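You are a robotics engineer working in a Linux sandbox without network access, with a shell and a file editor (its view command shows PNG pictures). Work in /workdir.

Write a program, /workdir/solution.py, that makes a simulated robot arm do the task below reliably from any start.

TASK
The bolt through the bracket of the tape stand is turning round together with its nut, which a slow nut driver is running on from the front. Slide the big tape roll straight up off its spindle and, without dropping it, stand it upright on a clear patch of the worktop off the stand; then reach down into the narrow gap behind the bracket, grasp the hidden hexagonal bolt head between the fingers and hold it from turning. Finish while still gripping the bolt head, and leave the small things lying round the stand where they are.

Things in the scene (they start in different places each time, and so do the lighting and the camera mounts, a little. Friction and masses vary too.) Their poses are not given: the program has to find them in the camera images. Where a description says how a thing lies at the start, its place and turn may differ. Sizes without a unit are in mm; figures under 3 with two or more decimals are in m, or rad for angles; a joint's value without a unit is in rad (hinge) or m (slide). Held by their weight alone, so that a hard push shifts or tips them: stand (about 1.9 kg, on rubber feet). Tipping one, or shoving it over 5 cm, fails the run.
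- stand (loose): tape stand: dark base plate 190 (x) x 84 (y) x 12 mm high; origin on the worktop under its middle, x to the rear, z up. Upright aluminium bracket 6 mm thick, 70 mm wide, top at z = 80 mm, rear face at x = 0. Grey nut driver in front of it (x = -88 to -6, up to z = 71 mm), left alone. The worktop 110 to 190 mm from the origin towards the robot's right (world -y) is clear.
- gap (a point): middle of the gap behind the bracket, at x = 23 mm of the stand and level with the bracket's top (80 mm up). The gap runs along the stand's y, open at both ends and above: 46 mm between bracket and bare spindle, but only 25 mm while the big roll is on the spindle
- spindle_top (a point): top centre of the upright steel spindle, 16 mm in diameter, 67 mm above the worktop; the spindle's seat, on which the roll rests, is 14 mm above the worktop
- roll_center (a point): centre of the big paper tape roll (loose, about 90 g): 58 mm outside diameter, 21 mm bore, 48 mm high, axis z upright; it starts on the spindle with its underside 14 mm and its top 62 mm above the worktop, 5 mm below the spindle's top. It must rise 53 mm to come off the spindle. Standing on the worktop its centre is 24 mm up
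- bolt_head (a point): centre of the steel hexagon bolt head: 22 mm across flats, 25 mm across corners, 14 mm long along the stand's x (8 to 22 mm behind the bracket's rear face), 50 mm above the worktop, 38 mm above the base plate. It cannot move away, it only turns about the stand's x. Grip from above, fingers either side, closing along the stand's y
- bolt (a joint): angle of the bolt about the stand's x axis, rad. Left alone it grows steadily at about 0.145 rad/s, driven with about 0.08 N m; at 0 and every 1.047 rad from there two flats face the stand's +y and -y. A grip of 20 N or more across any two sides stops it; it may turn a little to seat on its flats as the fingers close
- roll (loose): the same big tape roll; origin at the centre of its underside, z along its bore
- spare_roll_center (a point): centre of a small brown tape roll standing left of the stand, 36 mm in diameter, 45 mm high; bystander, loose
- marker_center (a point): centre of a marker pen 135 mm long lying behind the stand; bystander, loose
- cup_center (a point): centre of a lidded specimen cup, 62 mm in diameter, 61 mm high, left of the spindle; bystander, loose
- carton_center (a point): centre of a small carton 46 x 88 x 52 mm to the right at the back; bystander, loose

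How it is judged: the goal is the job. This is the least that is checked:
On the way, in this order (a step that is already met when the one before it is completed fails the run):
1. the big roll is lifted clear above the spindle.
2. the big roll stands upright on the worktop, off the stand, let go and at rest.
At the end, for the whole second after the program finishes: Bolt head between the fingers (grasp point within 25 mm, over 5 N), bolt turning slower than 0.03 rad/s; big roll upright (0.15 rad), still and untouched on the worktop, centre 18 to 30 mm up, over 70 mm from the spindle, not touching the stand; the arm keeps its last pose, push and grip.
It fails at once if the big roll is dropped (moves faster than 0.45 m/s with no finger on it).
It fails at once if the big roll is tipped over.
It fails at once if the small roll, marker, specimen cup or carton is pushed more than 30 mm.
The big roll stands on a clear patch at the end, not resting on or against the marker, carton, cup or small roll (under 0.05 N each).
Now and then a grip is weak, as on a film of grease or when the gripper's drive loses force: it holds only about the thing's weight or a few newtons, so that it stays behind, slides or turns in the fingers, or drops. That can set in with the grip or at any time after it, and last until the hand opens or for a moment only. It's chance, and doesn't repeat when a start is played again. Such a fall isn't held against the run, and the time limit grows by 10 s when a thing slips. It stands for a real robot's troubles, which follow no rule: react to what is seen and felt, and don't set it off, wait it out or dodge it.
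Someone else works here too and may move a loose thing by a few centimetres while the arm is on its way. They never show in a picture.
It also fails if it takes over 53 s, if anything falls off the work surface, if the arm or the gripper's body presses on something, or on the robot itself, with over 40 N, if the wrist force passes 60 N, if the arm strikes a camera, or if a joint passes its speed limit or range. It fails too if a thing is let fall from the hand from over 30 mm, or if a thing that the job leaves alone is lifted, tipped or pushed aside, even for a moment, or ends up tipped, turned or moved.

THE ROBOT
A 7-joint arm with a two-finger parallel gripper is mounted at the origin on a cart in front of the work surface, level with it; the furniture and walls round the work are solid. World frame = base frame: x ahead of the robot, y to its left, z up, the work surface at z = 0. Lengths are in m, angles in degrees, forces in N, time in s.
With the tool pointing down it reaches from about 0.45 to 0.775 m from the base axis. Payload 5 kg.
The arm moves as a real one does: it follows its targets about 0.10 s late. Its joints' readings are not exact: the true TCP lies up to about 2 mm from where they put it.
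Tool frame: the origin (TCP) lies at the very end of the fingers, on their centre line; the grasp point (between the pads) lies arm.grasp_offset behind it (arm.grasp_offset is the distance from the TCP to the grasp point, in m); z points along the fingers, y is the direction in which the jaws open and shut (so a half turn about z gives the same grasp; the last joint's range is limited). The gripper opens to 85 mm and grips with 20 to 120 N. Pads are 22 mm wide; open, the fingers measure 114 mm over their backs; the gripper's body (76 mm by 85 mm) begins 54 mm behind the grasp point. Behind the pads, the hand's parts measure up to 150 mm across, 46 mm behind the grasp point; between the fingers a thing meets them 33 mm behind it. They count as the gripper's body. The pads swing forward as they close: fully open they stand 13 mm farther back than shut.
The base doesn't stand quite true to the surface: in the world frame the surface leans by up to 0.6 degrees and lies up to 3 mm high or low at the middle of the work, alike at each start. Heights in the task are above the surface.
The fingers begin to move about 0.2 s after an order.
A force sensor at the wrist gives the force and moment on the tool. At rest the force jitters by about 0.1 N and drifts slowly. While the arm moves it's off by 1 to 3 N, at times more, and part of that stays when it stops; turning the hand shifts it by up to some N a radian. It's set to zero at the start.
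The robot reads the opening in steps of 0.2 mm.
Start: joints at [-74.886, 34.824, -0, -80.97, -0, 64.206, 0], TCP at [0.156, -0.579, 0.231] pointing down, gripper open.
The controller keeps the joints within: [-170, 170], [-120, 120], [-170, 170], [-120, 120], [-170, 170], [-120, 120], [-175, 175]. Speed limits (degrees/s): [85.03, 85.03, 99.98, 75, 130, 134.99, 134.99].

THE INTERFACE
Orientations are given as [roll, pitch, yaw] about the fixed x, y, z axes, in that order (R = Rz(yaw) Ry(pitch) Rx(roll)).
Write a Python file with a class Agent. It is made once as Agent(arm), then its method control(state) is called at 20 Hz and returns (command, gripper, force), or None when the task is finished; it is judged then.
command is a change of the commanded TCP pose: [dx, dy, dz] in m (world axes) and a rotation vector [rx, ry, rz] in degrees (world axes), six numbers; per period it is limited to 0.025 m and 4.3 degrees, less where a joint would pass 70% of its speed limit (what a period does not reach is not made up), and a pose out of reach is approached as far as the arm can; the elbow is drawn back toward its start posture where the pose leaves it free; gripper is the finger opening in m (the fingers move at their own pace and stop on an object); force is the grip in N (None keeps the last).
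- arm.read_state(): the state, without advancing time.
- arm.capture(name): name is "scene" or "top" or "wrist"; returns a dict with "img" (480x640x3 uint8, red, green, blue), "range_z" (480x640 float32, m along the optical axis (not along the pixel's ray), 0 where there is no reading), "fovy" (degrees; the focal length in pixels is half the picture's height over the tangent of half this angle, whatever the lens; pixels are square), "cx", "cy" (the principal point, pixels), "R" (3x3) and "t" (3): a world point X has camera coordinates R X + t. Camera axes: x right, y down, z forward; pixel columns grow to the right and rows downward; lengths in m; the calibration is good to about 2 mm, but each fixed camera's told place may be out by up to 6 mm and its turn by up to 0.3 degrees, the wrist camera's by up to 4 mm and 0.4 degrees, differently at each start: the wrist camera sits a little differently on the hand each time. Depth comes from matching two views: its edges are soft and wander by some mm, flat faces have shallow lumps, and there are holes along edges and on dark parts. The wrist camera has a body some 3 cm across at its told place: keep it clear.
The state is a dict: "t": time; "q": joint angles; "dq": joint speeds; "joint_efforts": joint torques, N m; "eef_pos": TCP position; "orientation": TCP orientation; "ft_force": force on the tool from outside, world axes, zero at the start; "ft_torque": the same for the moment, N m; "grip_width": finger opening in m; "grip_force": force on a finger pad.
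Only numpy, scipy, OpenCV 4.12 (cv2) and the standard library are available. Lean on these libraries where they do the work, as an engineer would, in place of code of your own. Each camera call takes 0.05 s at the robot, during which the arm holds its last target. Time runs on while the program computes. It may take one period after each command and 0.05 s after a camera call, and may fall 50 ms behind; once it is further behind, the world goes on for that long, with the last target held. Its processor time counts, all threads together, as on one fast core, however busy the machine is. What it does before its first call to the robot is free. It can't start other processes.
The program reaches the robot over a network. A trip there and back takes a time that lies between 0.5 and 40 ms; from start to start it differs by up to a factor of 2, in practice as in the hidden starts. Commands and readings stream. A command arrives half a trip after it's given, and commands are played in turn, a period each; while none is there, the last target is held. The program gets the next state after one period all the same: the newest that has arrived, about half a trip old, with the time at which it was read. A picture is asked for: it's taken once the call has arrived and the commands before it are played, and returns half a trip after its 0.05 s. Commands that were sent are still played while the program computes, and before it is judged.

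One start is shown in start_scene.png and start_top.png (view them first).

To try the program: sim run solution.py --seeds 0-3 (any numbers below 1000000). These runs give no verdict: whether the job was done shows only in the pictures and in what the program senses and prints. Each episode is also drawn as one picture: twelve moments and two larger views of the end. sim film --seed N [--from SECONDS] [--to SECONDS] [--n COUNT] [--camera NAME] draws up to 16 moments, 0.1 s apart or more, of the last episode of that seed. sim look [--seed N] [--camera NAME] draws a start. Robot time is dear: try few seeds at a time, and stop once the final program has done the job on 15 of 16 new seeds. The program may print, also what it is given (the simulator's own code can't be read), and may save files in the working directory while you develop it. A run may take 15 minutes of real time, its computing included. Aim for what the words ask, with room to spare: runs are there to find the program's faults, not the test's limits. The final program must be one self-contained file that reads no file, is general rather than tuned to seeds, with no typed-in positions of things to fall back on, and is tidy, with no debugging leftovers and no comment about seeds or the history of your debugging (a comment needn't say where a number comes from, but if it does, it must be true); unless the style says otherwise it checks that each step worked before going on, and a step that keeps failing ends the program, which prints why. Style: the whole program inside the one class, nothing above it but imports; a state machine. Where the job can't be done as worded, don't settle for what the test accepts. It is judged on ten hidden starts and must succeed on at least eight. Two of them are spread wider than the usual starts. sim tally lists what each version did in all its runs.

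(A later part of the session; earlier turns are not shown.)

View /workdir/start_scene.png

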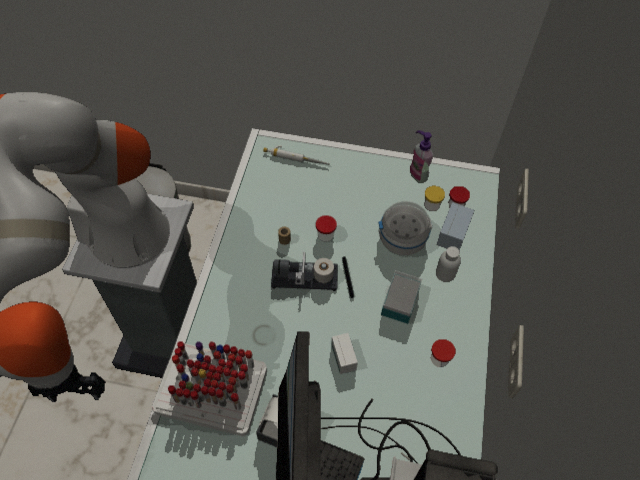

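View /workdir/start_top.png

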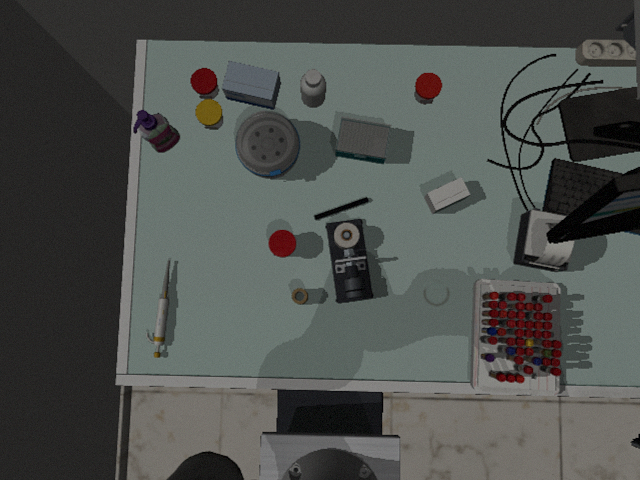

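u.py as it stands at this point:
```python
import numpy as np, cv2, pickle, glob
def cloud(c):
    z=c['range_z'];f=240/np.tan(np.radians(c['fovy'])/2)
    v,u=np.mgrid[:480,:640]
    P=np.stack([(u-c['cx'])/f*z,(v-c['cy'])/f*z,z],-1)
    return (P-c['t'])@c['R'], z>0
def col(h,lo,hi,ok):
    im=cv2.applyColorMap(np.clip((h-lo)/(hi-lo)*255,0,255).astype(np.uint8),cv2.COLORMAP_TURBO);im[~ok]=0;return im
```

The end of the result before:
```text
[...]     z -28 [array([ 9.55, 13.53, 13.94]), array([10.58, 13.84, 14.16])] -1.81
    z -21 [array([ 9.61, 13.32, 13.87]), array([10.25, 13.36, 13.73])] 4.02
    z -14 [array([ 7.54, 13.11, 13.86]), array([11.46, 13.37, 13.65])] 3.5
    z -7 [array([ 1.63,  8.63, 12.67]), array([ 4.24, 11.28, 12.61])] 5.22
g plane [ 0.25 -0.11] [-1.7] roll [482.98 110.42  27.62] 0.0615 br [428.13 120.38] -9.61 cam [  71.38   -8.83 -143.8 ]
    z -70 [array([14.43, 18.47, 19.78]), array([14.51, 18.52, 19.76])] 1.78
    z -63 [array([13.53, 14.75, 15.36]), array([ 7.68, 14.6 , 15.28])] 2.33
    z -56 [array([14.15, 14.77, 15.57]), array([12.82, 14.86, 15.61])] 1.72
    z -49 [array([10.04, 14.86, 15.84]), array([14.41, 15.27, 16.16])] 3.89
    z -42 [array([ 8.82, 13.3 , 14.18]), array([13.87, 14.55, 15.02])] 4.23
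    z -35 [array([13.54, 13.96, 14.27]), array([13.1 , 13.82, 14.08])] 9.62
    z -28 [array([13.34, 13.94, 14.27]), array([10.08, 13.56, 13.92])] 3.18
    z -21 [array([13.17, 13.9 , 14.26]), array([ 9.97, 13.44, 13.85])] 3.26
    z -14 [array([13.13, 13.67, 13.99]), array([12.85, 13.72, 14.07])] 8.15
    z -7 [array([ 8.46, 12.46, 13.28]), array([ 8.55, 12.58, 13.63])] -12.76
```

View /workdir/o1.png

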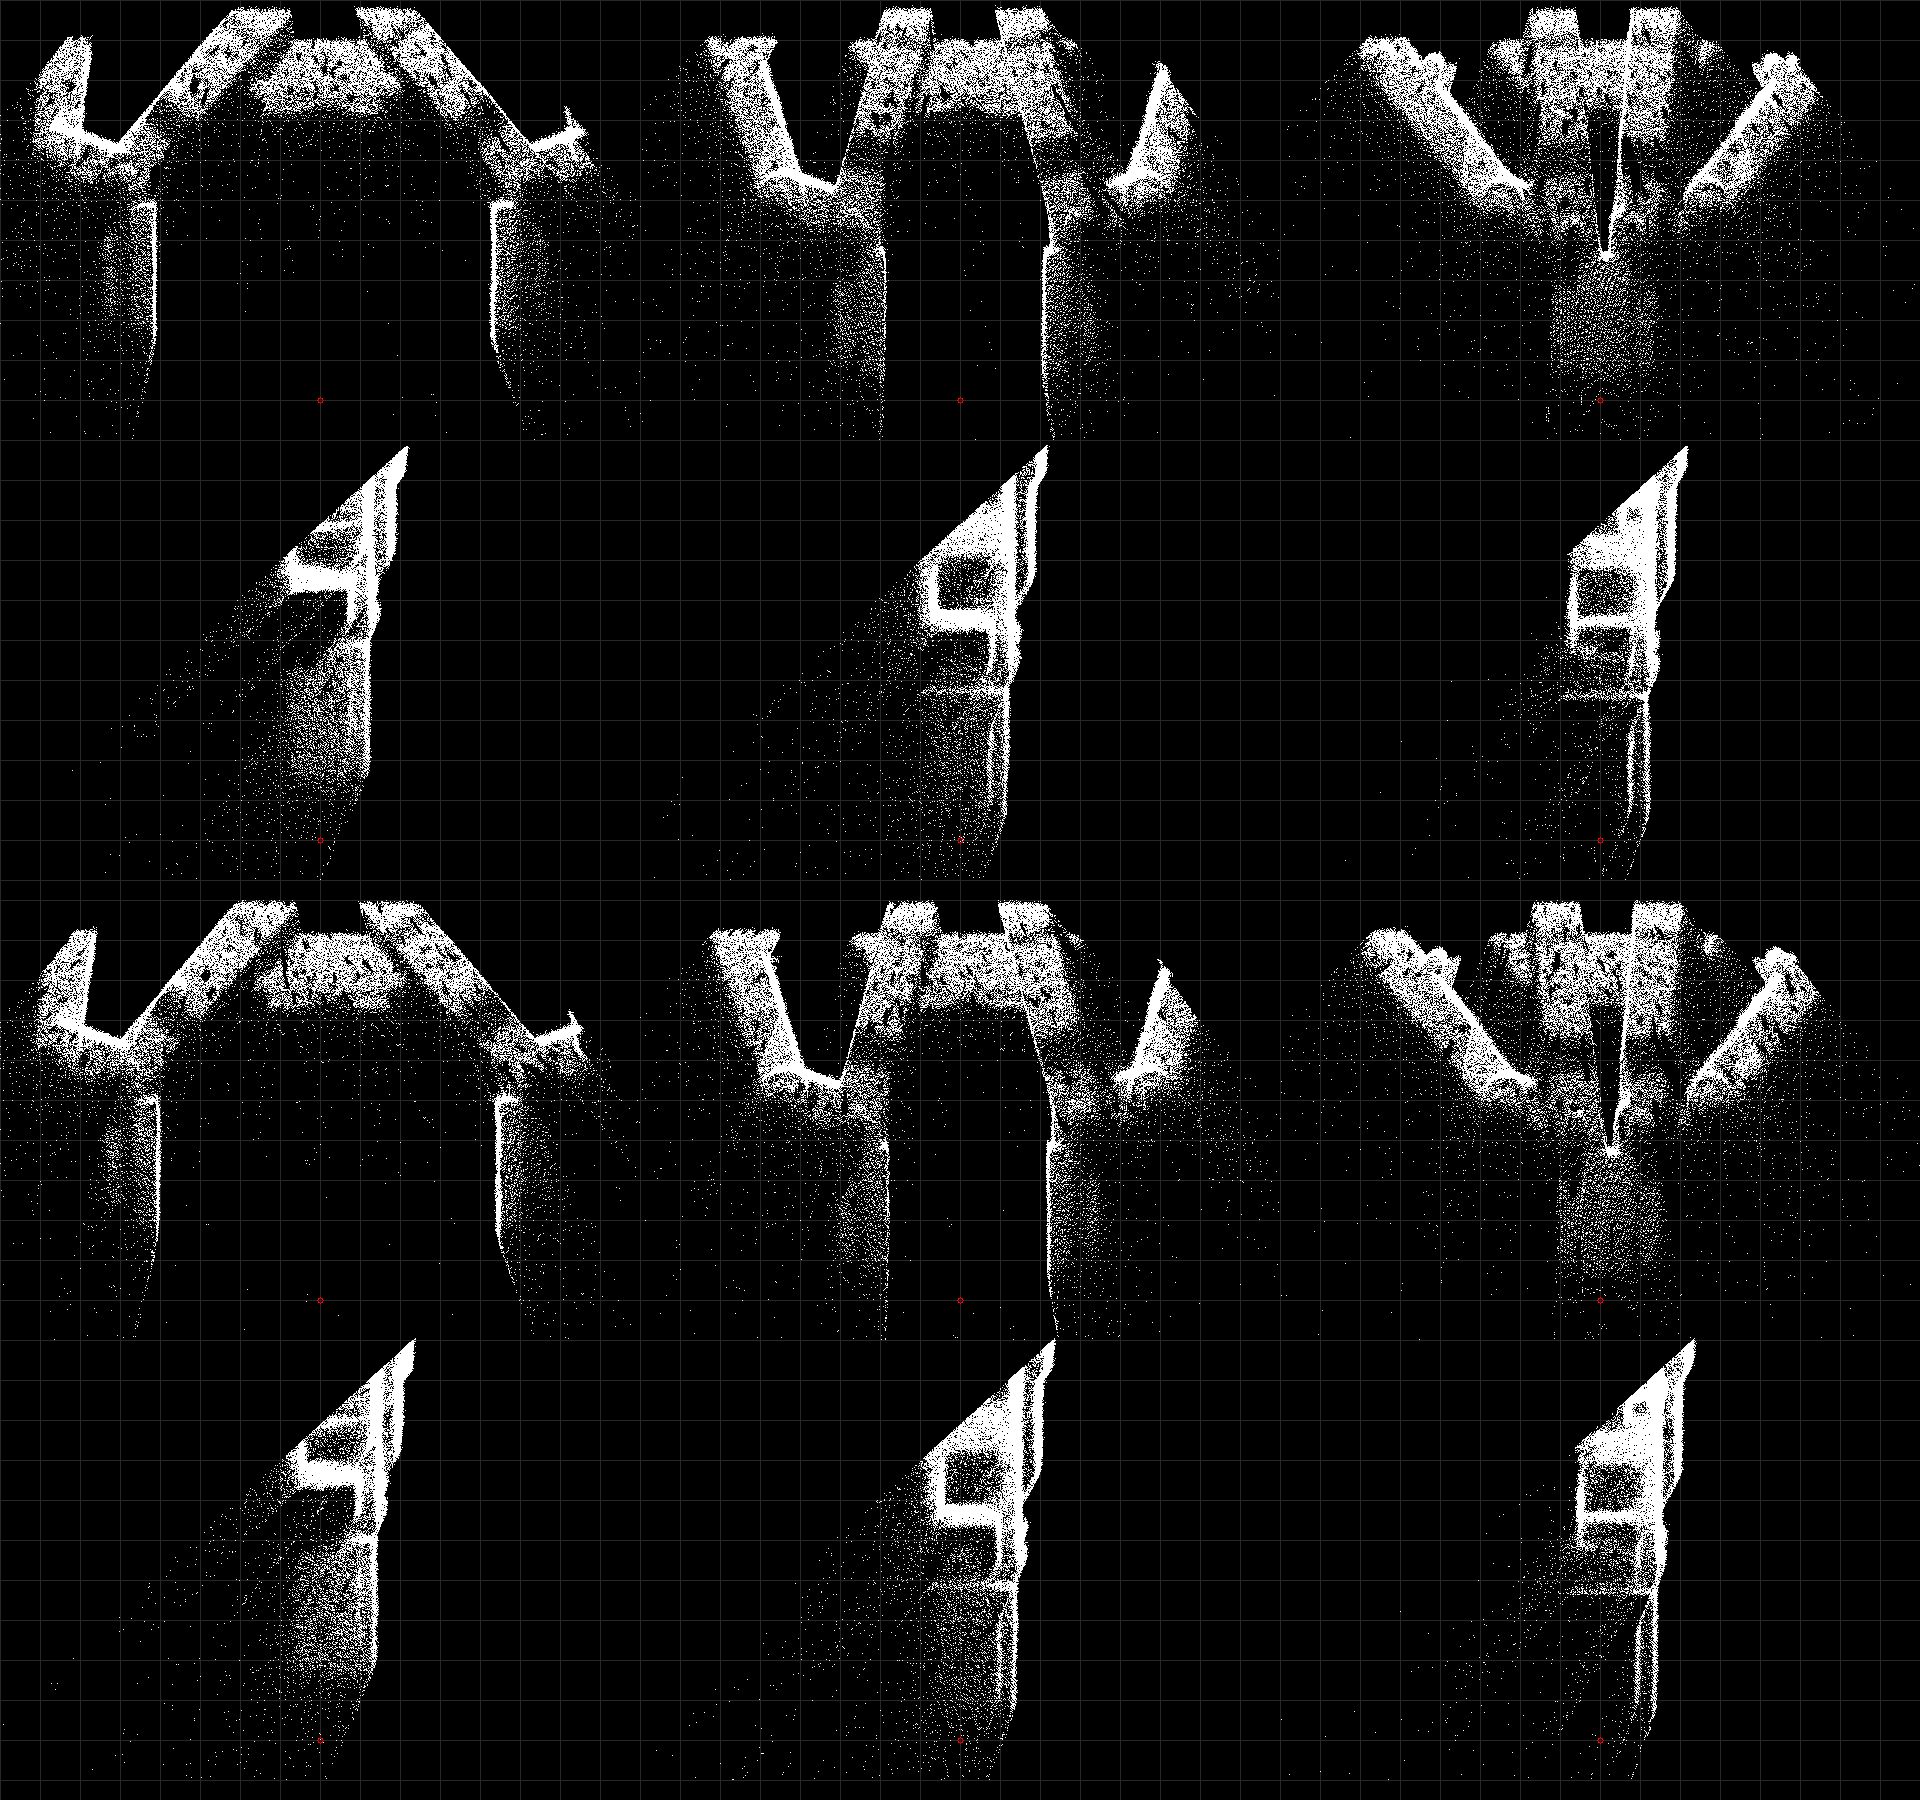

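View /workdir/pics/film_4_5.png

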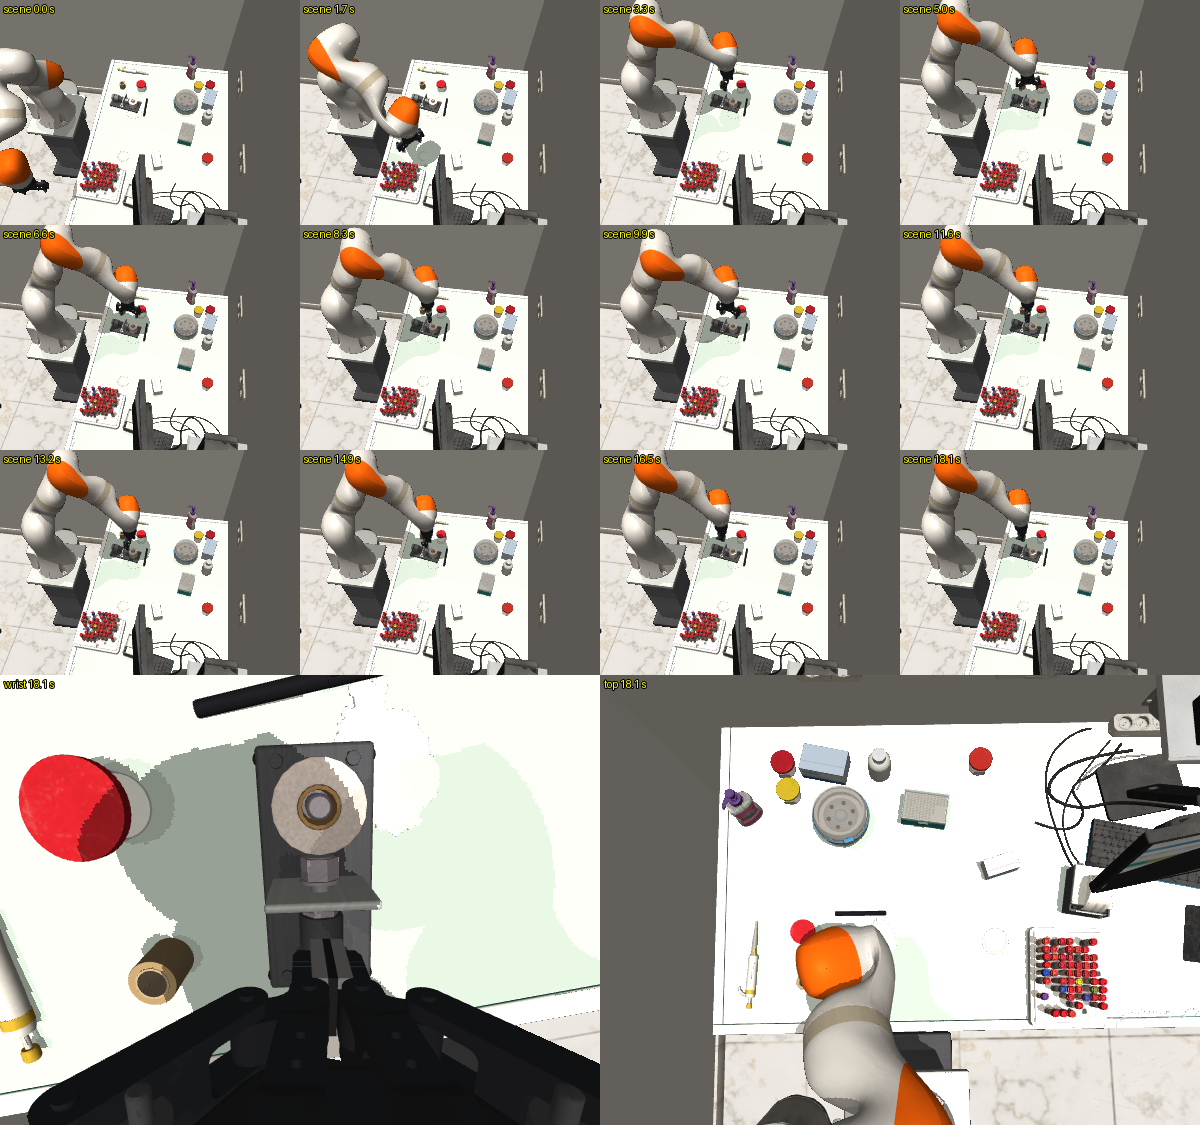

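```bash
cd /workdir; cat > solution.py <<'E'
from collections import Counter

import cv2
import numpy as np
from scipy import ndimage
from scipy.interpolate import PchipInterpolator
from scipy.optimize import least_squares
from scipy.spatial import cKDTree
from scipy.spatial.transform import Rotation


class Agent:
    """Takes the tape roll off its spindle, stands it aside and holds the bolt head.

    A state machine: each state is a generator that yields one command per period
    and returns the next state. Lengths are in m and angles in rad. Points are in
    bench coordinates (world x, world y, height above the worktop) unless noted.
    """

    # The stand, in its own frame, and the roll.
    PLATE_HALF = (0.095, 0.042)
    PLATE_TOP = 0.012
    BRACKET_HALF = 0.035
    BRACKET_TOP = 0.080
    SPINDLE_X = 0.054
    SPINDLE_TOP = 0.067
    SEAT = 0.014
    HEAD_X = 0.015
    HEAD_Z = 0.050
    HEAD_FLATS = 0.022
    BOLT_SPEED = 0.145
    ROLL_RADIUS = 0.029
    ROLL_HALF = 0.024

    # The robot.
    PERIOD = 0.05
    OPEN = 0.085
    PAD_HALF = 0.011
    REACH = (0.46, 0.74)
    UP = np.array([0.0, 0.0, 1.0])

    # The plan.
    SWING_RADIUS = 0.50   # keeps the hand well inside the equipment on the bench
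    LOOK_HEIGHT = 0.20
    SAFE_HEIGHT = 0.105   # fingertips above the bracket
    LIFT_MARGIN = 0.020   # roll's underside above the spindle's top
    ROLL_DEPTH = 0.016    # TCP past the roll's centre
    ROLL_OPENING = 0.078
    ROLL_FORCE = 40.0
    PATCH_OFFSET = np.array([0.0, -0.15])
    HEAD_TCP = np.array([0.020, 0.0, 0.035])   # set back so the links miss the bracket
    HEAD_OPENING = 0.042
    HEAD_FORCE = 60.0
    HOLD_TIME = 1.5
    MAX_FAILURES = 4

    def __init__(self, arm):
        self.arm = arm
        self.state = None
        self.target_pos = None            # commanded TCP pose, world frame
        self.target_rot = None
        self.opening = self.OPEN
        self.force = self.ROLL_FORCE
        self.plane = np.zeros(3)          # worktop: z = plane . (x, y, 1)
        self.camera_error = np.zeros(3)   # of the wrist camera, tool frame
        self.stand_pos = None
        self.stand_yaw = None
        self.clutter = None               # points on everything but the stand and roll
        self.roll_centre = None
        self.roll_axis = self.UP
        self.grip_pos = None              # TCP where the roll was picked up
        self.held = None                  # roll's centre and axis, tool frame
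        self.patch = None
        self.failures = Counter()
        self.running = self.survey()

    def control(self, state):
        self.state = state
        while self.running is not None:
            try:
                return next(self.running)
            except StopIteration as finished:
                self.running = finished.value() if finished.value else None
        return None

    def retry(self, reason, next_state):
        """The state to go on with after a failure, or None if it keeps recurring."""
        self.failures[reason] += 1
        give_up = self.failures[reason] >= self.MAX_FAILURES
        print(f"{self.state['t']:.1f} s: {reason}; {'giving up' if give_up else 'trying again'}")
        return None if give_up else next_state

    # ------------------------------------------------------------------ states

    def survey(self):
        """Find the stand roughly with the overhead camera."""
        self.adopt_measured_pose()
        yield from self.wait(self.PERIOD)
        points, _ = self.scan("top")
        points = points[(np.hypot(points[:, 0], points[:, 1]) < 0.95) & (points[:, 0] > 0.25)]
        self.plane = self.fit_worktop(points)
        points = self.to_bench(points)
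        if not self.match_stand(points):
            return self.retry("the overhead camera shows no stand", self.survey)
        self.clutter = self.off_stand(points[points[:, 2] > 0.02])
        return self.swing_in

    def swing_in(self):
        """Swing round the base to a place above the stand."""
        start, goal = self.tcp(), self.from_stand([0.03, 0.0, self.LOOK_HEIGHT])
        bearings = np.linspace(np.arctan2(start[1], start[0]), np.arctan2(goal[1], goal[0]), 6)
        arc = [[self.SWING_RADIUS * np.cos(b), self.SWING_RADIUS * np.sin(b), start[2]]
               for b in bearings[1:-1]]
        yield from self.move(arc + [self.reachable(goal)], self.down(self.stand_yaw), speed=0.27)
        return self.inspect

    def inspect(self):
        """Calibrate the wrist camera, then measure worktop, stand and clutter with it."""
        if not self.calibrate_camera():
            yield from self.wait(0.2)
            return self.retry("the wrist camera does not show the pads", self.inspect)
        points, normals = self.scan("wrist")
        self.plane = self.fit_worktop(points)
        points, normals = self.without_hand(self.to_bench(points), normals)
        if not (self.match_stand(points) and self.fit_bracket(points, normals)):
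            yield from self.move([self.tcp() + 0.03 * self.UP])
            return self.retry("the wrist camera shows no stand", self.inspect)
        self.clutter = np.vstack([self.off_stand(self.clutter),
                                  self.off_stand(points[points[:, 2] > 0.006][::8])])
        self.roll_centre = self.from_stand([self.SPINDLE_X, 0.0, self.SEAT + self.ROLL_HALF])
        return self.reach_roll

    def reach_roll(self):
        """Hover over the roll, look again, and lower the open fingers round it."""
        self.opening = self.ROLL_OPENING
        rot = self.plan_grasp()
        hover = max(self.SAFE_HEIGHT, self.roll_centre[2] + 0.05)
        yield from self.move([[*self.roll_centre[:2], hover]], rot)
        points, normals = self.look()
        self.fit_bracket(points, normals)
        expected = self.roll_centre
        if not self.fit_roll(points, normals, [(expected, self.roll_axis)]):
            return self.retry("the roll is not where it was", self.find_roll)
        if np.linalg.norm(self.roll_centre - expected) > 0.008:
            return self.retry("the roll has moved", self.reach_roll)
        self.patch = self.choose_patch()
        if self.patch is None:
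            return self.retry("there is no clear patch for the roll", self.find_roll)
        grasp = self.roll_centre - self.ROLL_DEPTH * self.UP
        if (yield from self.move([grasp + 0.055 * self.UP, grasp], speed=0.06, guard=8.0)):
            return self.retry("the fingers met something beside the roll", self.find_roll)
        return self.grip_roll

    def grip_roll(self):
        """Close on the roll and note how it sits in the hand."""
        yield from self.close(self.ROLL_FORCE)
        if not self.gripping(2 * self.ROLL_RADIUS):
            yield from self.release(self.ROLL_OPENING)
            yield from self.rise(self.SAFE_HEIGHT)
            return self.retry("no firm grip on the roll", self.reach_roll)
        self.fit_roll(*self.look(), [(self.roll_centre, self.roll_axis)])
        self.grip_pos = self.tcp()
        self.held = self.target_rot.inv().apply([self.roll_centre - self.grip_pos, self.roll_axis])
        return self.lift_roll

    def lift_roll(self):
        """Lift straight up, checking part way and at the top that the roll comes along."""
        rise = self.SPINDLE_TOP + self.LIFT_MARGIN + self.ROLL_HALF - self.roll_centre[2]
        for height in (0.025, max(rise, 0.03)):
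            snagged = yield from self.move([self.grip_pos + height * self.UP], speed=0.07, guard=10.0)
            if snagged or self.measure_slip() > 0.004 or not self.gripping(2 * self.ROLL_RADIUS):
                return self.put_back
        return self.carry_roll

    def put_back(self):
        """Lower a slipping or snagged roll to where it came from, for a fresh grip."""
        if self.state["grip_width"] > 1.5 * self.ROLL_RADIUS:
            yield from self.move([self.grip_pos], speed=0.04, guard=6.0)
        return self.retry("the roll did not come up with the hand", self.find_roll)

    def carry_roll(self):
        """Carry the roll off the stand and down to just above the patch."""
        start = self.tcp()
        goal = start + [*self.patch, self.ROLL_HALF + 0.025] - self.roll_centre
        clear = np.append((start + 0.6 * (goal - start))[:2], start[2])
        if (yield from self.move([clear, goal], speed=0.15, guard=10.0)):
            yield from self.rise(self.tcp()[2] + 0.02)
            if np.isfinite(self.measure_slip()):
                return self.retry("the roll met something on its way", self.carry_roll)
        return self.set_down

    def set_down(self):
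        """Level the roll, lower it until the worktop carries it, and let go."""
        if not np.isfinite(self.measure_slip()) and not self.gripping(2 * self.ROLL_RADIUS):
            return self.retry("the roll slipped out of the hand", self.find_roll)
        if self.tilt(self.roll_axis) > 0.04:
            turn = Rotation.align_vectors([self.UP], [self.roll_axis])[0]
            pos = self.roll_centre + turn.apply(self.tcp() - self.roll_centre)
            yield from self.move([pos], turn * self.target_rot, guard=8.0)
        landing = self.tcp() - (self.roll_centre[2] - self.ROLL_HALF) * self.UP
        if not (yield from self.move([landing + 0.002 * self.UP], speed=0.04, guard=5.0)):
            yield from self.move([landing - 0.003 * self.UP], speed=0.004, guard=2.0)
        yield from self.release(self.ROLL_OPENING)
        self.roll_centre[2] = self.ROLL_HALF
        return self.check_roll

    def check_roll(self):
        """Back off and see that the roll stands where it should."""
        yield from self.rise(self.SAFE_HEIGHT)
        if self.fit_roll(*self.look(), [(self.roll_centre, self.UP)]) and self.roll_is_parked():
            return self.reach_head
        return self.retry("the roll does not stand on the patch", self.find_roll)

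    def find_roll(self):
        """Open the hand and search for the stand and the roll from higher up."""
        yield from self.release(self.ROLL_OPENING)
        yield from self.rise(self.SAFE_HEIGHT)
        lookout = self.from_stand([0.0, -0.03, self.LOOK_HEIGHT])
        yield from self.move([self.reachable(lookout)], self.down(self.stand_yaw))
        points, normals = self.look()
        self.locate_stand(points, normals)
        if not self.fit_roll(points, normals, self.roll_guesses(points)):
            return self.retry("the roll is not in sight", self.find_roll)
        if self.tilt(self.roll_axis) > 0.7:
            return self.retry("the roll lies on its side", self.find_roll)
        return self.reach_head if self.roll_is_parked() else self.reach_roll

    def reach_head(self):
        """Measure the bracket again and lower the fingers into the gap behind it."""
        self.opening = self.HEAD_OPENING
        yield from self.rise(self.SAFE_HEIGHT)
        lookout = self.from_stand([0.005, 0.0, self.SAFE_HEIGHT + 0.015])
        yield from self.move([lookout], self.down(self.stand_yaw))
        expected = self.stand_pos
        if not self.locate_stand(*self.look()):
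            return self.retry("the bracket is not in sight", self.find_roll)
        if np.linalg.norm(self.stand_pos - expected) > 0.008:
            return self.retry("the stand has moved", self.reach_head)
        grasp = self.from_stand(self.HEAD_TCP)
        yield from self.move([[*grasp[:2], self.BRACKET_TOP + 0.012]], self.down(self.stand_yaw))
        if (yield from self.move([grasp], speed=0.04, guard=8.0)):
            return self.retry("the fingers met something in the gap", self.reach_head)
        return self.grip_head

    def grip_head(self):
        """Close on the bolt head as two of its flats come round to face the pads."""
        angle = self.head_angle()
        if angle is None:
            return self.retry("the bolt head is not between the fingers", self.reach_head)
        closing_time = 0.7
        early = -self.wrap_hexagon(angle + self.BOLT_SPEED * closing_time)
        if abs(early) > 0.1:
            yield from self.wait(early % (np.pi / 3) / self.BOLT_SPEED)
        yield from self.close(self.HEAD_FORCE)
        return self.hold_head

    def hold_head(self):
        """Finish once the grip stays firm and the head is seen and felt to stand still."""
        first, width = self.head_angle(), self.state["grip_width"]
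        for _ in range(round(self.HOLD_TIME / self.PERIOD)):
            yield self.command()
            if not self.gripping(self.HEAD_FLATS) or abs(self.state["grip_width"] - width) > 0.0005:
                break
        else:
            last = self.head_angle()
            if None in (first, last) or abs(self.wrap_hexagon(last - first)) < 0.03 * self.HOLD_TIME:
                print(f"{self.state['t']:.1f} s: the roll stands aside and the bolt head is held")
                return None
        return self.retry("the bolt head is not held still", self.reopen)

    def reopen(self):
        """Let go of the bolt head for a fresh grip."""
        yield from self.release(self.HEAD_OPENING)
        return self.grip_head

    # ------------------------------------------------------------------ motion

    def command(self, pos=None, rot=None):
        """The command that takes the target to a world pose; by default it stays."""
        pos = self.target_pos if pos is None else pos
        rot = self.target_rot if rot is None else rot
        change = np.append(pos - self.target_pos, (rot * self.target_rot.inv()).as_rotvec(degrees=True))
        self.target_pos, self.target_rot = pos, rot
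        return change, self.opening, self.force

    def adopt_measured_pose(self):
        self.target_pos = np.array(self.state["eef_pos"])
        self.target_rot = self.tool_rot()

    def wait(self, seconds):
        for _ in range(round(seconds / self.PERIOD)):
            yield self.command()

    def settle(self):
        yield from self.wait(0.15)
        for _ in range(10):
            if np.abs(self.state["dq"]).max() < 0.5:
                break
            yield self.command()

    def move(self, waypoints, rot=None, speed=0.14, guard=None):
        """Move smoothly through waypoints; True if stopped by a force over `guard` N."""
        knots = np.vstack([self.target_pos, self.to_world(np.array(waypoints))])
        lengths = np.append(0.0, np.cumsum(np.linalg.norm(np.diff(knots, axis=0), axis=1) + 1e-6))
        path = PchipInterpolator(lengths / lengths[-1], knots)
        start_rot, start_force = self.target_rot, self.state["ft_force"]
        turn = np.zeros(3) if rot is None else (rot * start_rot.inv()).as_rotvec()
        duration = max(lengths[-1] / speed, np.linalg.norm(turn) / 0.7, 0.4)
        for u in np.linspace(0.0, 1.0, round(duration / self.PERIOD) + 1)[1:]:
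            share = u * u * (3 - 2 * u)
            yield self.command(path(share), Rotation.from_rotvec(share * turn) * start_rot)
            if guard and np.linalg.norm(self.state["ft_force"] - start_force) > guard:
                yield self.command(np.array(self.state["eef_pos"]))
                yield from self.settle()
                return True
        yield from self.settle()
        if np.linalg.norm(self.state["eef_pos"] - self.target_pos) > 0.001:
            yield from self.wait(0.2)
            self.adopt_measured_pose()
        return False

    def rise(self, height):
        if self.tcp()[2] < height - 0.005:
            yield from self.move([[*self.tcp()[:2], height]])

    def close(self, force):
        """Close the jaws, giving way sideways so that they centre on the thing."""
        self.opening, self.force = 0.0, force
        jaw_axis = self.target_rot.apply([0.0, 1.0, 0.0])
        start_force, widths = self.state["ft_force"], []
        for _ in range(round(2.0 / self.PERIOD)):
            push = (self.state["ft_force"] - start_force) @ jaw_axis
            give = np.clip(2e-5 * push, -3e-4, 3e-4) if abs(push) > 1.0 else 0.0
            yield self.command(self.target_pos + give * jaw_axis)
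            widths.append(self.state["grip_width"])
            if len(widths) > 12 and np.ptp(widths[-6:]) < 0.0003 and abs(push) < 2.0:
                break

    def release(self, opening):
        self.opening = opening
        for _ in range(round(1.5 / self.PERIOD)):
            if self.state["grip_width"] > opening - 0.002:
                break
            yield self.command()

    def gripping(self, width):
        return (abs(self.state["grip_width"] - width) < 0.005
                and self.state["grip_force"] > 0.5 * self.force)

    # ---------------------------------------------------------------- planning

    def reachable(self, point):
        radius = np.hypot(point[0], point[1])
        return np.append(point[:2] * np.clip(radius, *self.REACH) / radius, point[2])

    def clearance(self, places):
        """Horizontal distance from (x, y) places to the base plate or the clutter."""
        local = self.to_stand(np.column_stack([places, np.zeros(len(places))]))
        to_plate = np.linalg.norm(np.maximum(np.abs(local[:, :2]) - self.PLATE_HALF, 0.0), axis=1)
        return np.minimum(to_plate, cKDTree(self.clutter[:, :2]).query(places)[0])

    def choose_patch(self):
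        """A place in reach, right of the stand, with room for the roll and the fingers."""
        offsets = np.mgrid[-12:13, -4:5].reshape(2, -1).T * 0.01
        places = self.stand_pos[:2] + self.PATCH_OFFSET + offsets
        room, radius = self.clearance(places), np.linalg.norm(places, axis=1)
        usable = (room > self.ROLL_RADIUS + 0.025) & (radius > self.REACH[0]) & (radius < self.REACH[1])
        cost = np.linalg.norm(offsets, axis=1) + 5 * np.maximum(0.08 - room, 0.0)
        return places[usable][np.argmin(cost[usable])] if usable.any() else None

    def plan_grasp(self):
        """The hand orientation nearest the stand's that leaves room for both fingers."""
        bracket = self.from_stand(np.outer(np.linspace(-1, 1, 15), [0.0, self.BRACKET_HALF, 0.0]))
        driver = self.from_stand([[x, y, 0.0] for x in np.linspace(-0.088, 0, 15) for y in (-0.02, 0.02)])
        obstacles = cKDTree(np.vstack([self.clutter, bracket, driver])[:, :2])
        fingers = np.array([[0.0, 0.047, 0.0], [0.0, -0.047, 0.0]])

        def cost(turn):
            places = self.roll_centre + self.down(self.stand_yaw + turn).apply(fingers)
            return 0.004 * abs(turn) - min(obstacles.query(places[:, :2])[0].min(), 0.028)

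        return self.down(self.stand_yaw + min(np.radians(np.arange(-90, 91, 10)), key=cost))

    def roll_is_parked(self):
        return (self.tilt(self.roll_axis) < 0.1 and abs(self.roll_centre[2] - self.ROLL_HALF) < 0.004
                and self.clearance(self.roll_centre[None, :2])[0] > self.ROLL_RADIUS + 0.015)

    # -------------------------------------------------------------- perception

    def scan(self, camera):
        """World points and normals from a camera, without holes and smeared edges."""
        shot = self.arm.capture(camera)
        depth = cv2.medianBlur(shot["range_z"], 5)
        focal = depth.shape[0] / 2 / np.tan(np.radians(shot["fovy"]) / 2)
        rows, cols = np.indices(depth.shape)
        cloud = np.dstack([(cols - shot["cx"]) / focal * depth,
                           (rows - shot["cy"]) / focal * depth, depth]).astype(np.float32)
        valid = cv2.erode(depth, np.ones((5, 5), np.uint8)) > 0
        if camera == "wrist":
            valid &= (rows % 2 == 0) & (cols % 2 == 0)
        points = cloud[valid]
        normals = np.cross(cv2.Sobel(cloud, -1, 0, 1, ksize=5)[valid],
                           cv2.Sobel(cloud, -1, 1, 0, ksize=5)[valid])
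        normals /= np.linalg.norm(normals, axis=1, keepdims=True) + 1e-12
        facing = -np.sum(points * normals, axis=1) > 0.2 * np.linalg.norm(points, axis=1)
        points = (points[facing] - shot["t"]) @ shot["R"]
        if camera == "wrist":
            points -= self.tool_rot().apply(self.camera_error)
        return points, normals[facing] @ shot["R"]

    def look(self):
        points, normals = self.scan("wrist")
        return self.without_hand(self.to_bench(points), normals)

    def without_hand(self, points, normals):
        x, y, z = ((points - self.tcp()) @ self.tool_rot().as_matrix()).T
        fingers = (np.abs(x) < 0.018) & (np.abs(y) > self.state["grip_width"] / 2 - 0.002) & (z < 0.004)
        keep = ~fingers & (z > -0.055)
        return points[keep], normals[keep]

    def calibrate_camera(self):
        """Correct the wrist camera's place by where it sees the open pads."""
        points, normals = self.scan("wrist")
        axes = self.tool_rot().as_matrix()
        points, normals = (points - self.state["eef_pos"]) @ axes, normals @ axes
        pads = (np.abs(points[:, 2] + 0.033) < 0.012) & (np.abs(points[:, 1]) < 0.055)
        edge = pads & (normals[:, 0] > 0.9)
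        left, right = pads & (normals[:, 1] > 0.9), pads & (normals[:, 1] < -0.9)
        if min(edge.sum(), left.sum(), right.sum()) < 5:
            return False
        self.camera_error += [np.median(points[edge, 0]) - self.PAD_HALF,
                              (np.median(points[left, 1]) + np.median(points[right, 1])) / 2, 0.0]
        return True

    @staticmethod
    def fit_worktop(points):
        terms, heights = np.column_stack([points[::5, :2], np.ones(len(points[::5]))]), points[::5, 2]
        plane = np.zeros(3)
        for band in (0.025, 0.008, 0.004):
            near = np.abs(terms @ plane - heights) < band
            plane = np.linalg.lstsq(terms[near], heights[near], rcond=None)[0]
        return plane

    def stand_height(self, x, y, margin=0.0):
        """Height of the bare stand over places in its frame, its parts grown by a margin."""
        boxes = [(-self.PLATE_HALF[0], *self.PLATE_HALF, self.PLATE_TOP),
                 (-0.088, -0.040, 0.020, 0.068),   # nut driver
                 (-0.040, 0.022, 0.013, 0.062),    # socket and bolt
                 (-0.006, 0.0, self.BRACKET_HALF, self.BRACKET_TOP),
                 (self.SPINDLE_X - 0.008, self.SPINDLE_X + 0.008, 0.008, self.SPINDLE_TOP)]
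        return np.max([top * ((x > front - margin) & (x < rear + margin) & (np.abs(y) < half + margin))
                       for front, rear, half, top in boxes], axis=0) + 2 * margin

    def match_stand(self, points):
        """Find the stand, with or without the roll, by matching its shape to a height map."""
        cell, half = 0.004, 30
        points = points[(points[:, 2] > -0.02) & (np.hypot(points[:, 0], points[:, 1]) < 0.95)]
        corner = points[:, :2].min(axis=0) - half * cell / 2
        index = np.round((points[:, :2] - corner) / cell).astype(int)
        heights = np.zeros(index.max(axis=0) + half, np.float32)
        seen = np.zeros_like(heights)
        heights[tuple(index.T)], seen[tuple(index.T)] = points[:, 2], 1.0
        grid_x, grid_y = np.mgrid[-half:half + 1, -half:half + 1] * cell
        matches = []
        for yaw in np.radians(np.arange(-72, 73, 4)):
            x = grid_x * np.cos(yaw) + grid_y * np.sin(yaw)
            y = grid_y * np.cos(yaw) - grid_x * np.sin(yaw)
            mask = ((np.abs(x) < self.PLATE_HALF[0] + 0.01) & (np.abs(y) < self.PLATE_HALF[1] + 0.01)
                    & (np.hypot(x - self.SPINDLE_X, y) > self.ROLL_RADIUS + cell)).astype(np.float32)
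            model = mask * self.stand_height(x, y).astype(np.float32)
            count, data_power, overlap, model_power = (
                cv2.matchTemplate(image, template, cv2.TM_CCORR) for image, template in
                ((seen, mask), (heights ** 2, mask), (heights, model), (seen, model ** 2)))
            misfit = (data_power - 2 * overlap + model_power) / np.maximum(model_power, 1e-6)
            misfit[(count < 0.3 * mask.sum()) | (model_power < 0.2 * np.sum(model ** 2))] = 1.0
            best, _, (col, row), _ = cv2.minMaxLoc(misfit)
            matches.append((best, yaw, row, col))
        best, yaw, row, col = min(matches)
        if best > 0.25:
            return False
        self.stand_pos = np.append(corner + (np.array([row, col]) + half) * cell, 0.0)
        self.stand_yaw = yaw
        return True

    def fit_bracket(self, points, normals):
        """Refine the stand's pose on the rear face of its bracket."""
        x, y, z = self.to_stand(points).T
        face = ((np.abs(x) < 0.012) & (np.abs(y) < self.BRACKET_HALF + 0.015)
                & (z > 0.045) & (z < self.BRACKET_TOP - 0.003) & (normals @ self.stand_axes()[:, 0] > 0.85))
        if face.sum() < 60:
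            return False
        x, y = x[face], y[face]
        line = least_squares(lambda p: 1e3 * (p[0] + p[1] * y - x), [np.median(x), 0.0], loss="cauchy")
        right, left = np.percentile(y[np.abs(line.fun) <= max(1.5, np.median(np.abs(line.fun)))], [2, 98])
        if not 1.7 * self.BRACKET_HALF < left - right < 2.1 * self.BRACKET_HALF:
            return False
        (offset, slope), middle = line.x, (left + right) / 2
        self.stand_pos = self.from_stand([offset + slope * middle, middle, 0.0])
        self.stand_yaw -= np.arctan(slope)
        return True

    def locate_stand(self, points, normals):
        return (self.fit_bracket(points, normals)
                or (self.match_stand(points) and self.fit_bracket(points, normals)))

    def off_stand(self, points):
        return points[np.any(np.abs(self.to_stand(points)[:, :2]) - self.PLATE_HALF > 0.008, axis=1)]

    def loose(self, points):
        """Which points lie well above the worktop and are no part of the bare stand."""
        x, y, z = self.to_stand(points).T
        return (z > 0.018) & (z > self.stand_height(x, y, margin=0.003))

    def roll_guesses(self, points):
        """Poses to start a fit from, on each blob that is neither stand nor known clutter."""
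        cell = 0.004
        points = points[self.loose(points)]
        points = points[cKDTree(self.clutter).query(points, distance_upper_bound=0.02)[0] > 0.008]
        if not len(points):
            return []
        index = ((points[:, :2] - points[:, :2].min(axis=0)) / cell).astype(int)
        occupied = np.zeros(index.max(axis=0) + 1, bool)
        occupied[tuple(index.T)] = True
        labels = ndimage.label(occupied, np.ones((3, 3)))[0][tuple(index.T)]
        axes = [self.UP] + [np.array([np.cos(a), np.sin(a), 0.0]) for a in np.arange(4) * np.pi / 4]
        blobs = [points[labels == label] for label, size in Counter(labels).most_common(2) if size > 100]
        return [(np.append(blob[:, :2].mean(axis=0), np.median(blob[:, 2]) - self.ROLL_HALF), axis)
                for blob in blobs for axis in axes]

    def roll_misfit(self, pose, points, normals):
        """Per point, in mm: how far off its face of the roll it is, and how far past the rim."""
        axis = pose[3:] / np.linalg.norm(pose[3:])
        offsets = points - pose[:3]
        along = np.abs(offsets @ axis)
        across = np.sqrt(np.maximum(np.sum(offsets ** 2, axis=1) - along ** 2, 0.0))
        past_end, past_side = along - self.ROLL_HALF, across - self.ROLL_RADIUS
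        on_end = np.abs(normals @ axis) > 0.7
        soft_rim = 0.001
        return 1e3 * np.array([np.where(on_end, past_end, past_side),
                               np.maximum(np.where(on_end, past_side, past_end) + soft_rim, 0.0)])

    def fit_roll(self, points, normals, guesses):
        """Fit the roll's cylinder from each (centre, axis) guess and keep the best good fit."""
        def residuals(pose, *sample):
            return np.append(self.roll_misfit(pose, *sample), 10 * (pose[3:] @ pose[3:] - 1))

        loose = self.loose(points)
        points, normals = points[loose], normals[loose]
        best_share, best_pose = 0.6, None
        for centre, axis in guesses:
            near = np.flatnonzero(np.linalg.norm(points - centre, axis=1) < 0.05)
            if len(near) < 200:
                continue
            near = near[::len(near) // 200]
            sample = points[near], normals[near]
            pose = np.append(centre, axis)
            for scale in (4.0, 1.0):
                pose = least_squares(residuals, pose, args=sample, loss="cauchy", f_scale=scale,
                                     x_scale=[0.03] * 3 + [1.0] * 3, ftol=1e-3, max_nfev=20).x
            share = np.mean(np.linalg.norm(self.roll_misfit(pose, *sample), axis=0) < 2.0)
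            if share > best_share:
                best_share, best_pose = share, pose
        if best_pose is None:
            return False
        self.roll_centre = best_pose[:3]
        self.roll_axis = best_pose[3:] / np.copysign(np.linalg.norm(best_pose[3:]), best_pose[5])
        return True

    def measure_slip(self):
        """How far the roll has shifted in the hand since the grip; infinite if it is gone."""
        if self.state["grip_width"] < 1.5 * self.ROLL_RADIUS:
            return np.inf
        offset, axis = self.tool_rot().apply(self.held)
        centre = self.tcp() + offset
        view = self.look()
        if not any(self.fit_roll(*view, [(centre - drop * self.UP, axis)]) for drop in (0.0, 0.025)):
            return np.inf
        return (np.linalg.norm(self.roll_centre - centre)
                + self.ROLL_HALF * np.linalg.norm(np.cross(self.roll_axis, axis)))

    def head_angle(self):
        """The bolt's angle from the nearest flats-on position, or None if the head is unseen."""
        points, normals = self.look()
        x, y, z = (self.to_stand(points) - [self.HEAD_X, 0.0, self.HEAD_Z]).T
        normals = normals @ self.stand_axes()
        flats = ((np.abs(x) < 0.005) & (np.abs(y) < 0.009) & (z > 0.004) & (z < 0.016)
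                 & (np.abs(normals[:, 0]) < 0.4))
        if flats.sum() < 40:
            return None
        angles = np.linspace(-np.pi / 6, np.pi / 6, 120, endpoint=False)
        section = np.array([y[flats], z[flats]])

        def residuals(p):
            directions = p[0] + np.arange(6) * np.pi / 3
            faces = np.column_stack([np.cos(directions), np.sin(directions)])
            return np.append((faces @ (1e3 * section - p[1:, None])).max(axis=0) - 500 * self.HEAD_FLATS, p[1:])

        fits = [least_squares(residuals, [a, 0.0, 0.0], loss="soft_l1", f_scale=0.3) for a in angles[::40]]
        return self.wrap_hexagon(min(fits, key=lambda fit: fit.cost).x[0])

    # ------------------------------------------------------------------ frames

    def worktop_rise(self, points):
        return (points[..., :2] @ self.plane[:2] + self.plane[2])[..., None] * self.UP

    def to_bench(self, points):
        return points - self.worktop_rise(points)

    def to_world(self, points):
        return points + self.worktop_rise(points)

    def stand_axes(self):
        return Rotation.from_euler("z", self.stand_yaw).as_matrix()

    def to_stand(self, points):
        return (points - self.stand_pos) @ self.stand_axes()

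    def from_stand(self, points):
        return np.asarray(points) @ self.stand_axes().T + self.stand_pos

    def tcp(self):
        return self.to_bench(np.asarray(self.state["eef_pos"]))

    def tool_rot(self):
        return Rotation.from_euler("xyz", self.state["orientation"], degrees=True)

    @staticmethod
    def down(yaw):
        return Rotation.from_euler("xyz", [np.pi, 0.0, yaw])

    @staticmethod
    def tilt(axis):
        return np.arccos(min(abs(axis[2]), 1.0))

    @staticmethod
    def wrap_hexagon(angle):
        return (angle + np.pi / 6) % (np.pi / 3) - np.pi / 6
E
cat > off.py <<'E'
from u import *;import time
from solution import Agent
np.set_printoptions(precision=2,suppress=True,linewidth=200)
class Arm:
    def capture(s,n):return s.c
for f in sorted(glob.glob('d/[pq]*')):
    D=pickle.load(open(f,'rb'));arm=Arm();A=Agent(arm);arm.c=D['top'];A.state=D['st'] if 'st' in D else D['a']['st']
    t=time.process_time();list(A.survey());print('top',A.stand_pos*1e3,np.degrees(A.stand_yaw),time.process_time()-t,len(A.clutter))
    if 'a' not in D:continue
    for k in 'adefg':
        arm.c=D[k];A.state=D[k]['st']
        if k in'ade':print('  cal',A.calibrate_camera(),A.camera_error*1e3)
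        if k=='a':t=time.process_time();list(A.inspect());print(time.process_time()-t,A.choose_patch())
        t=time.process_time();v=A.look();t1=time.process_time()
        print(k,A.match_stand(v[0]),A.stand_pos*1e3,A.fit_bracket(*v),A.stand_pos*1e3,np.degrees(A.stand_yaw).round(2),end=' ');t2=time.process_time()
        print(A.fit_roll(*v,[(A.roll_centre,A.UP)]),A.to_stand(A.roll_centre)*1e3,A.roll_axis,np.array([t1-t,time.process_time()-t2]),end=' ')
        print(A.fit_roll(*v,A.roll_guesses(v[0])),A.to_stand(A.roll_centre)*1e3,'hex',A.wrap_hexagon((A.head_angle() or np.nan)-.145*A.state['t']))
E
OMP_NUM_THREADS=1 OPENBLAS_NUM_THREADS=1 python3 off.py
```

```text
top [514.02 150.84   0.  ] 20.0 0.26714476099999995 22090
top [942.07 263.61   0.  ] -32.0 0.21774324300000003 25374
top [522.02   1.49   0.  ] -20.0 0.24911138600000005 22253
  cal True [0.73 1.02 0.  ]
0.12406978200000007 [ 0.53 -0.15]
a True [529.98  -4.41   0.  ] True [528.53  -4.87   0.  ] -19.05 True [52.63  1.95 37.4 ] [-0.  0.  1.] [0.03 0.01] True [52.65  1.97 37.4 ] hex -0.39573444550478487
  cal True [0.79 1.08 0.  ]
d True [531.66  -3.99   0.  ] True [528.09  -4.79   0.  ] -18.59 True [53.03  0.81 37.35] [-0. -0.  1.] [0.04 0.01] True [53.03  0.81 37.35] hex -0.403606882267608
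  cal True [0.59 0.96 0.  ]
e True [528.52  -6.94   0.  ] True [528.06  -5.17   0.  ] -18.72 True [53.43  1.39 37.2 ] [ 0. -0.  1.] [0.03 0.01] True [53.43  1.39 37.2 ] hex -0.41056103569157953
f True [530.72  -6.75   0.  ] False [530.72  -6.75   0.  ] -20.0 True [50.33  4.28 37.27] [0. 0. 1.] [0.04 0.01] True [50.33  4.28 37.27] hex -0.4360332968879078
g True [530.39  -3.97   0.  ] True [528.19  -4.77   0.  ] -18.86 True [55.12  2.   37.41] [0. 0. 1.] [0.03 0.01] True [55.13  1.99 37.41] hex -0.35240406307756234
top [422.06 126.79   0.  ] -12.000000000000002 0.2632735099999999 21421
  cal True [2.58 2.09 0.  ]
0.1557143820000002 [ 0.46 -0.04]
a True [431.08 120.23   0.  ] True [428.88 121.64   0.  ] -9.98 True [53.31 -3.22 37.49] [-0.   -0.01  1.  ] [0.03 0.01] True [53.31 -3.22 37.49] hex -0.18442905216012162
  cal True [2.61 2.05 0.  ]
d True [431.03 121.03   0.  ] True [427.99 122.05   0.  ] -9.93 True [53.35 -1.53 37.44] [0. 0. 1.] [0.03 0.01] True [53.35 -1.53 37.44] hex -0.17777066287137322
  cal True [2.52 2.11 0.  ]
e True [428.34 123.95   0.  ] True [428.07 122.7    0.  ] -9.27 True [53.02 -1.25 37.3 ] [0. 0. 1.] [0.03 0.01] True [53.02 -1.25 37.3 ] hex -0.18053328713640415
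f True [427.61 121.2    0.  ] False [427.61 121.2    0.  ] -12.0 True [52.77  3.33 37.43] [-0.  0.  1.] [0.03 0.01] True [52.77  3.33 37.43] hex -0.152519536847053
g True [430.66 121.01   0.  ] True [428.35 122.25   0.  ] -9.9 True [52.14  1.99 37.62] [-0.  0.  1.] [0.03 0.01] True [52.14  1.99 37.62] hex -0.2219173227557386
```

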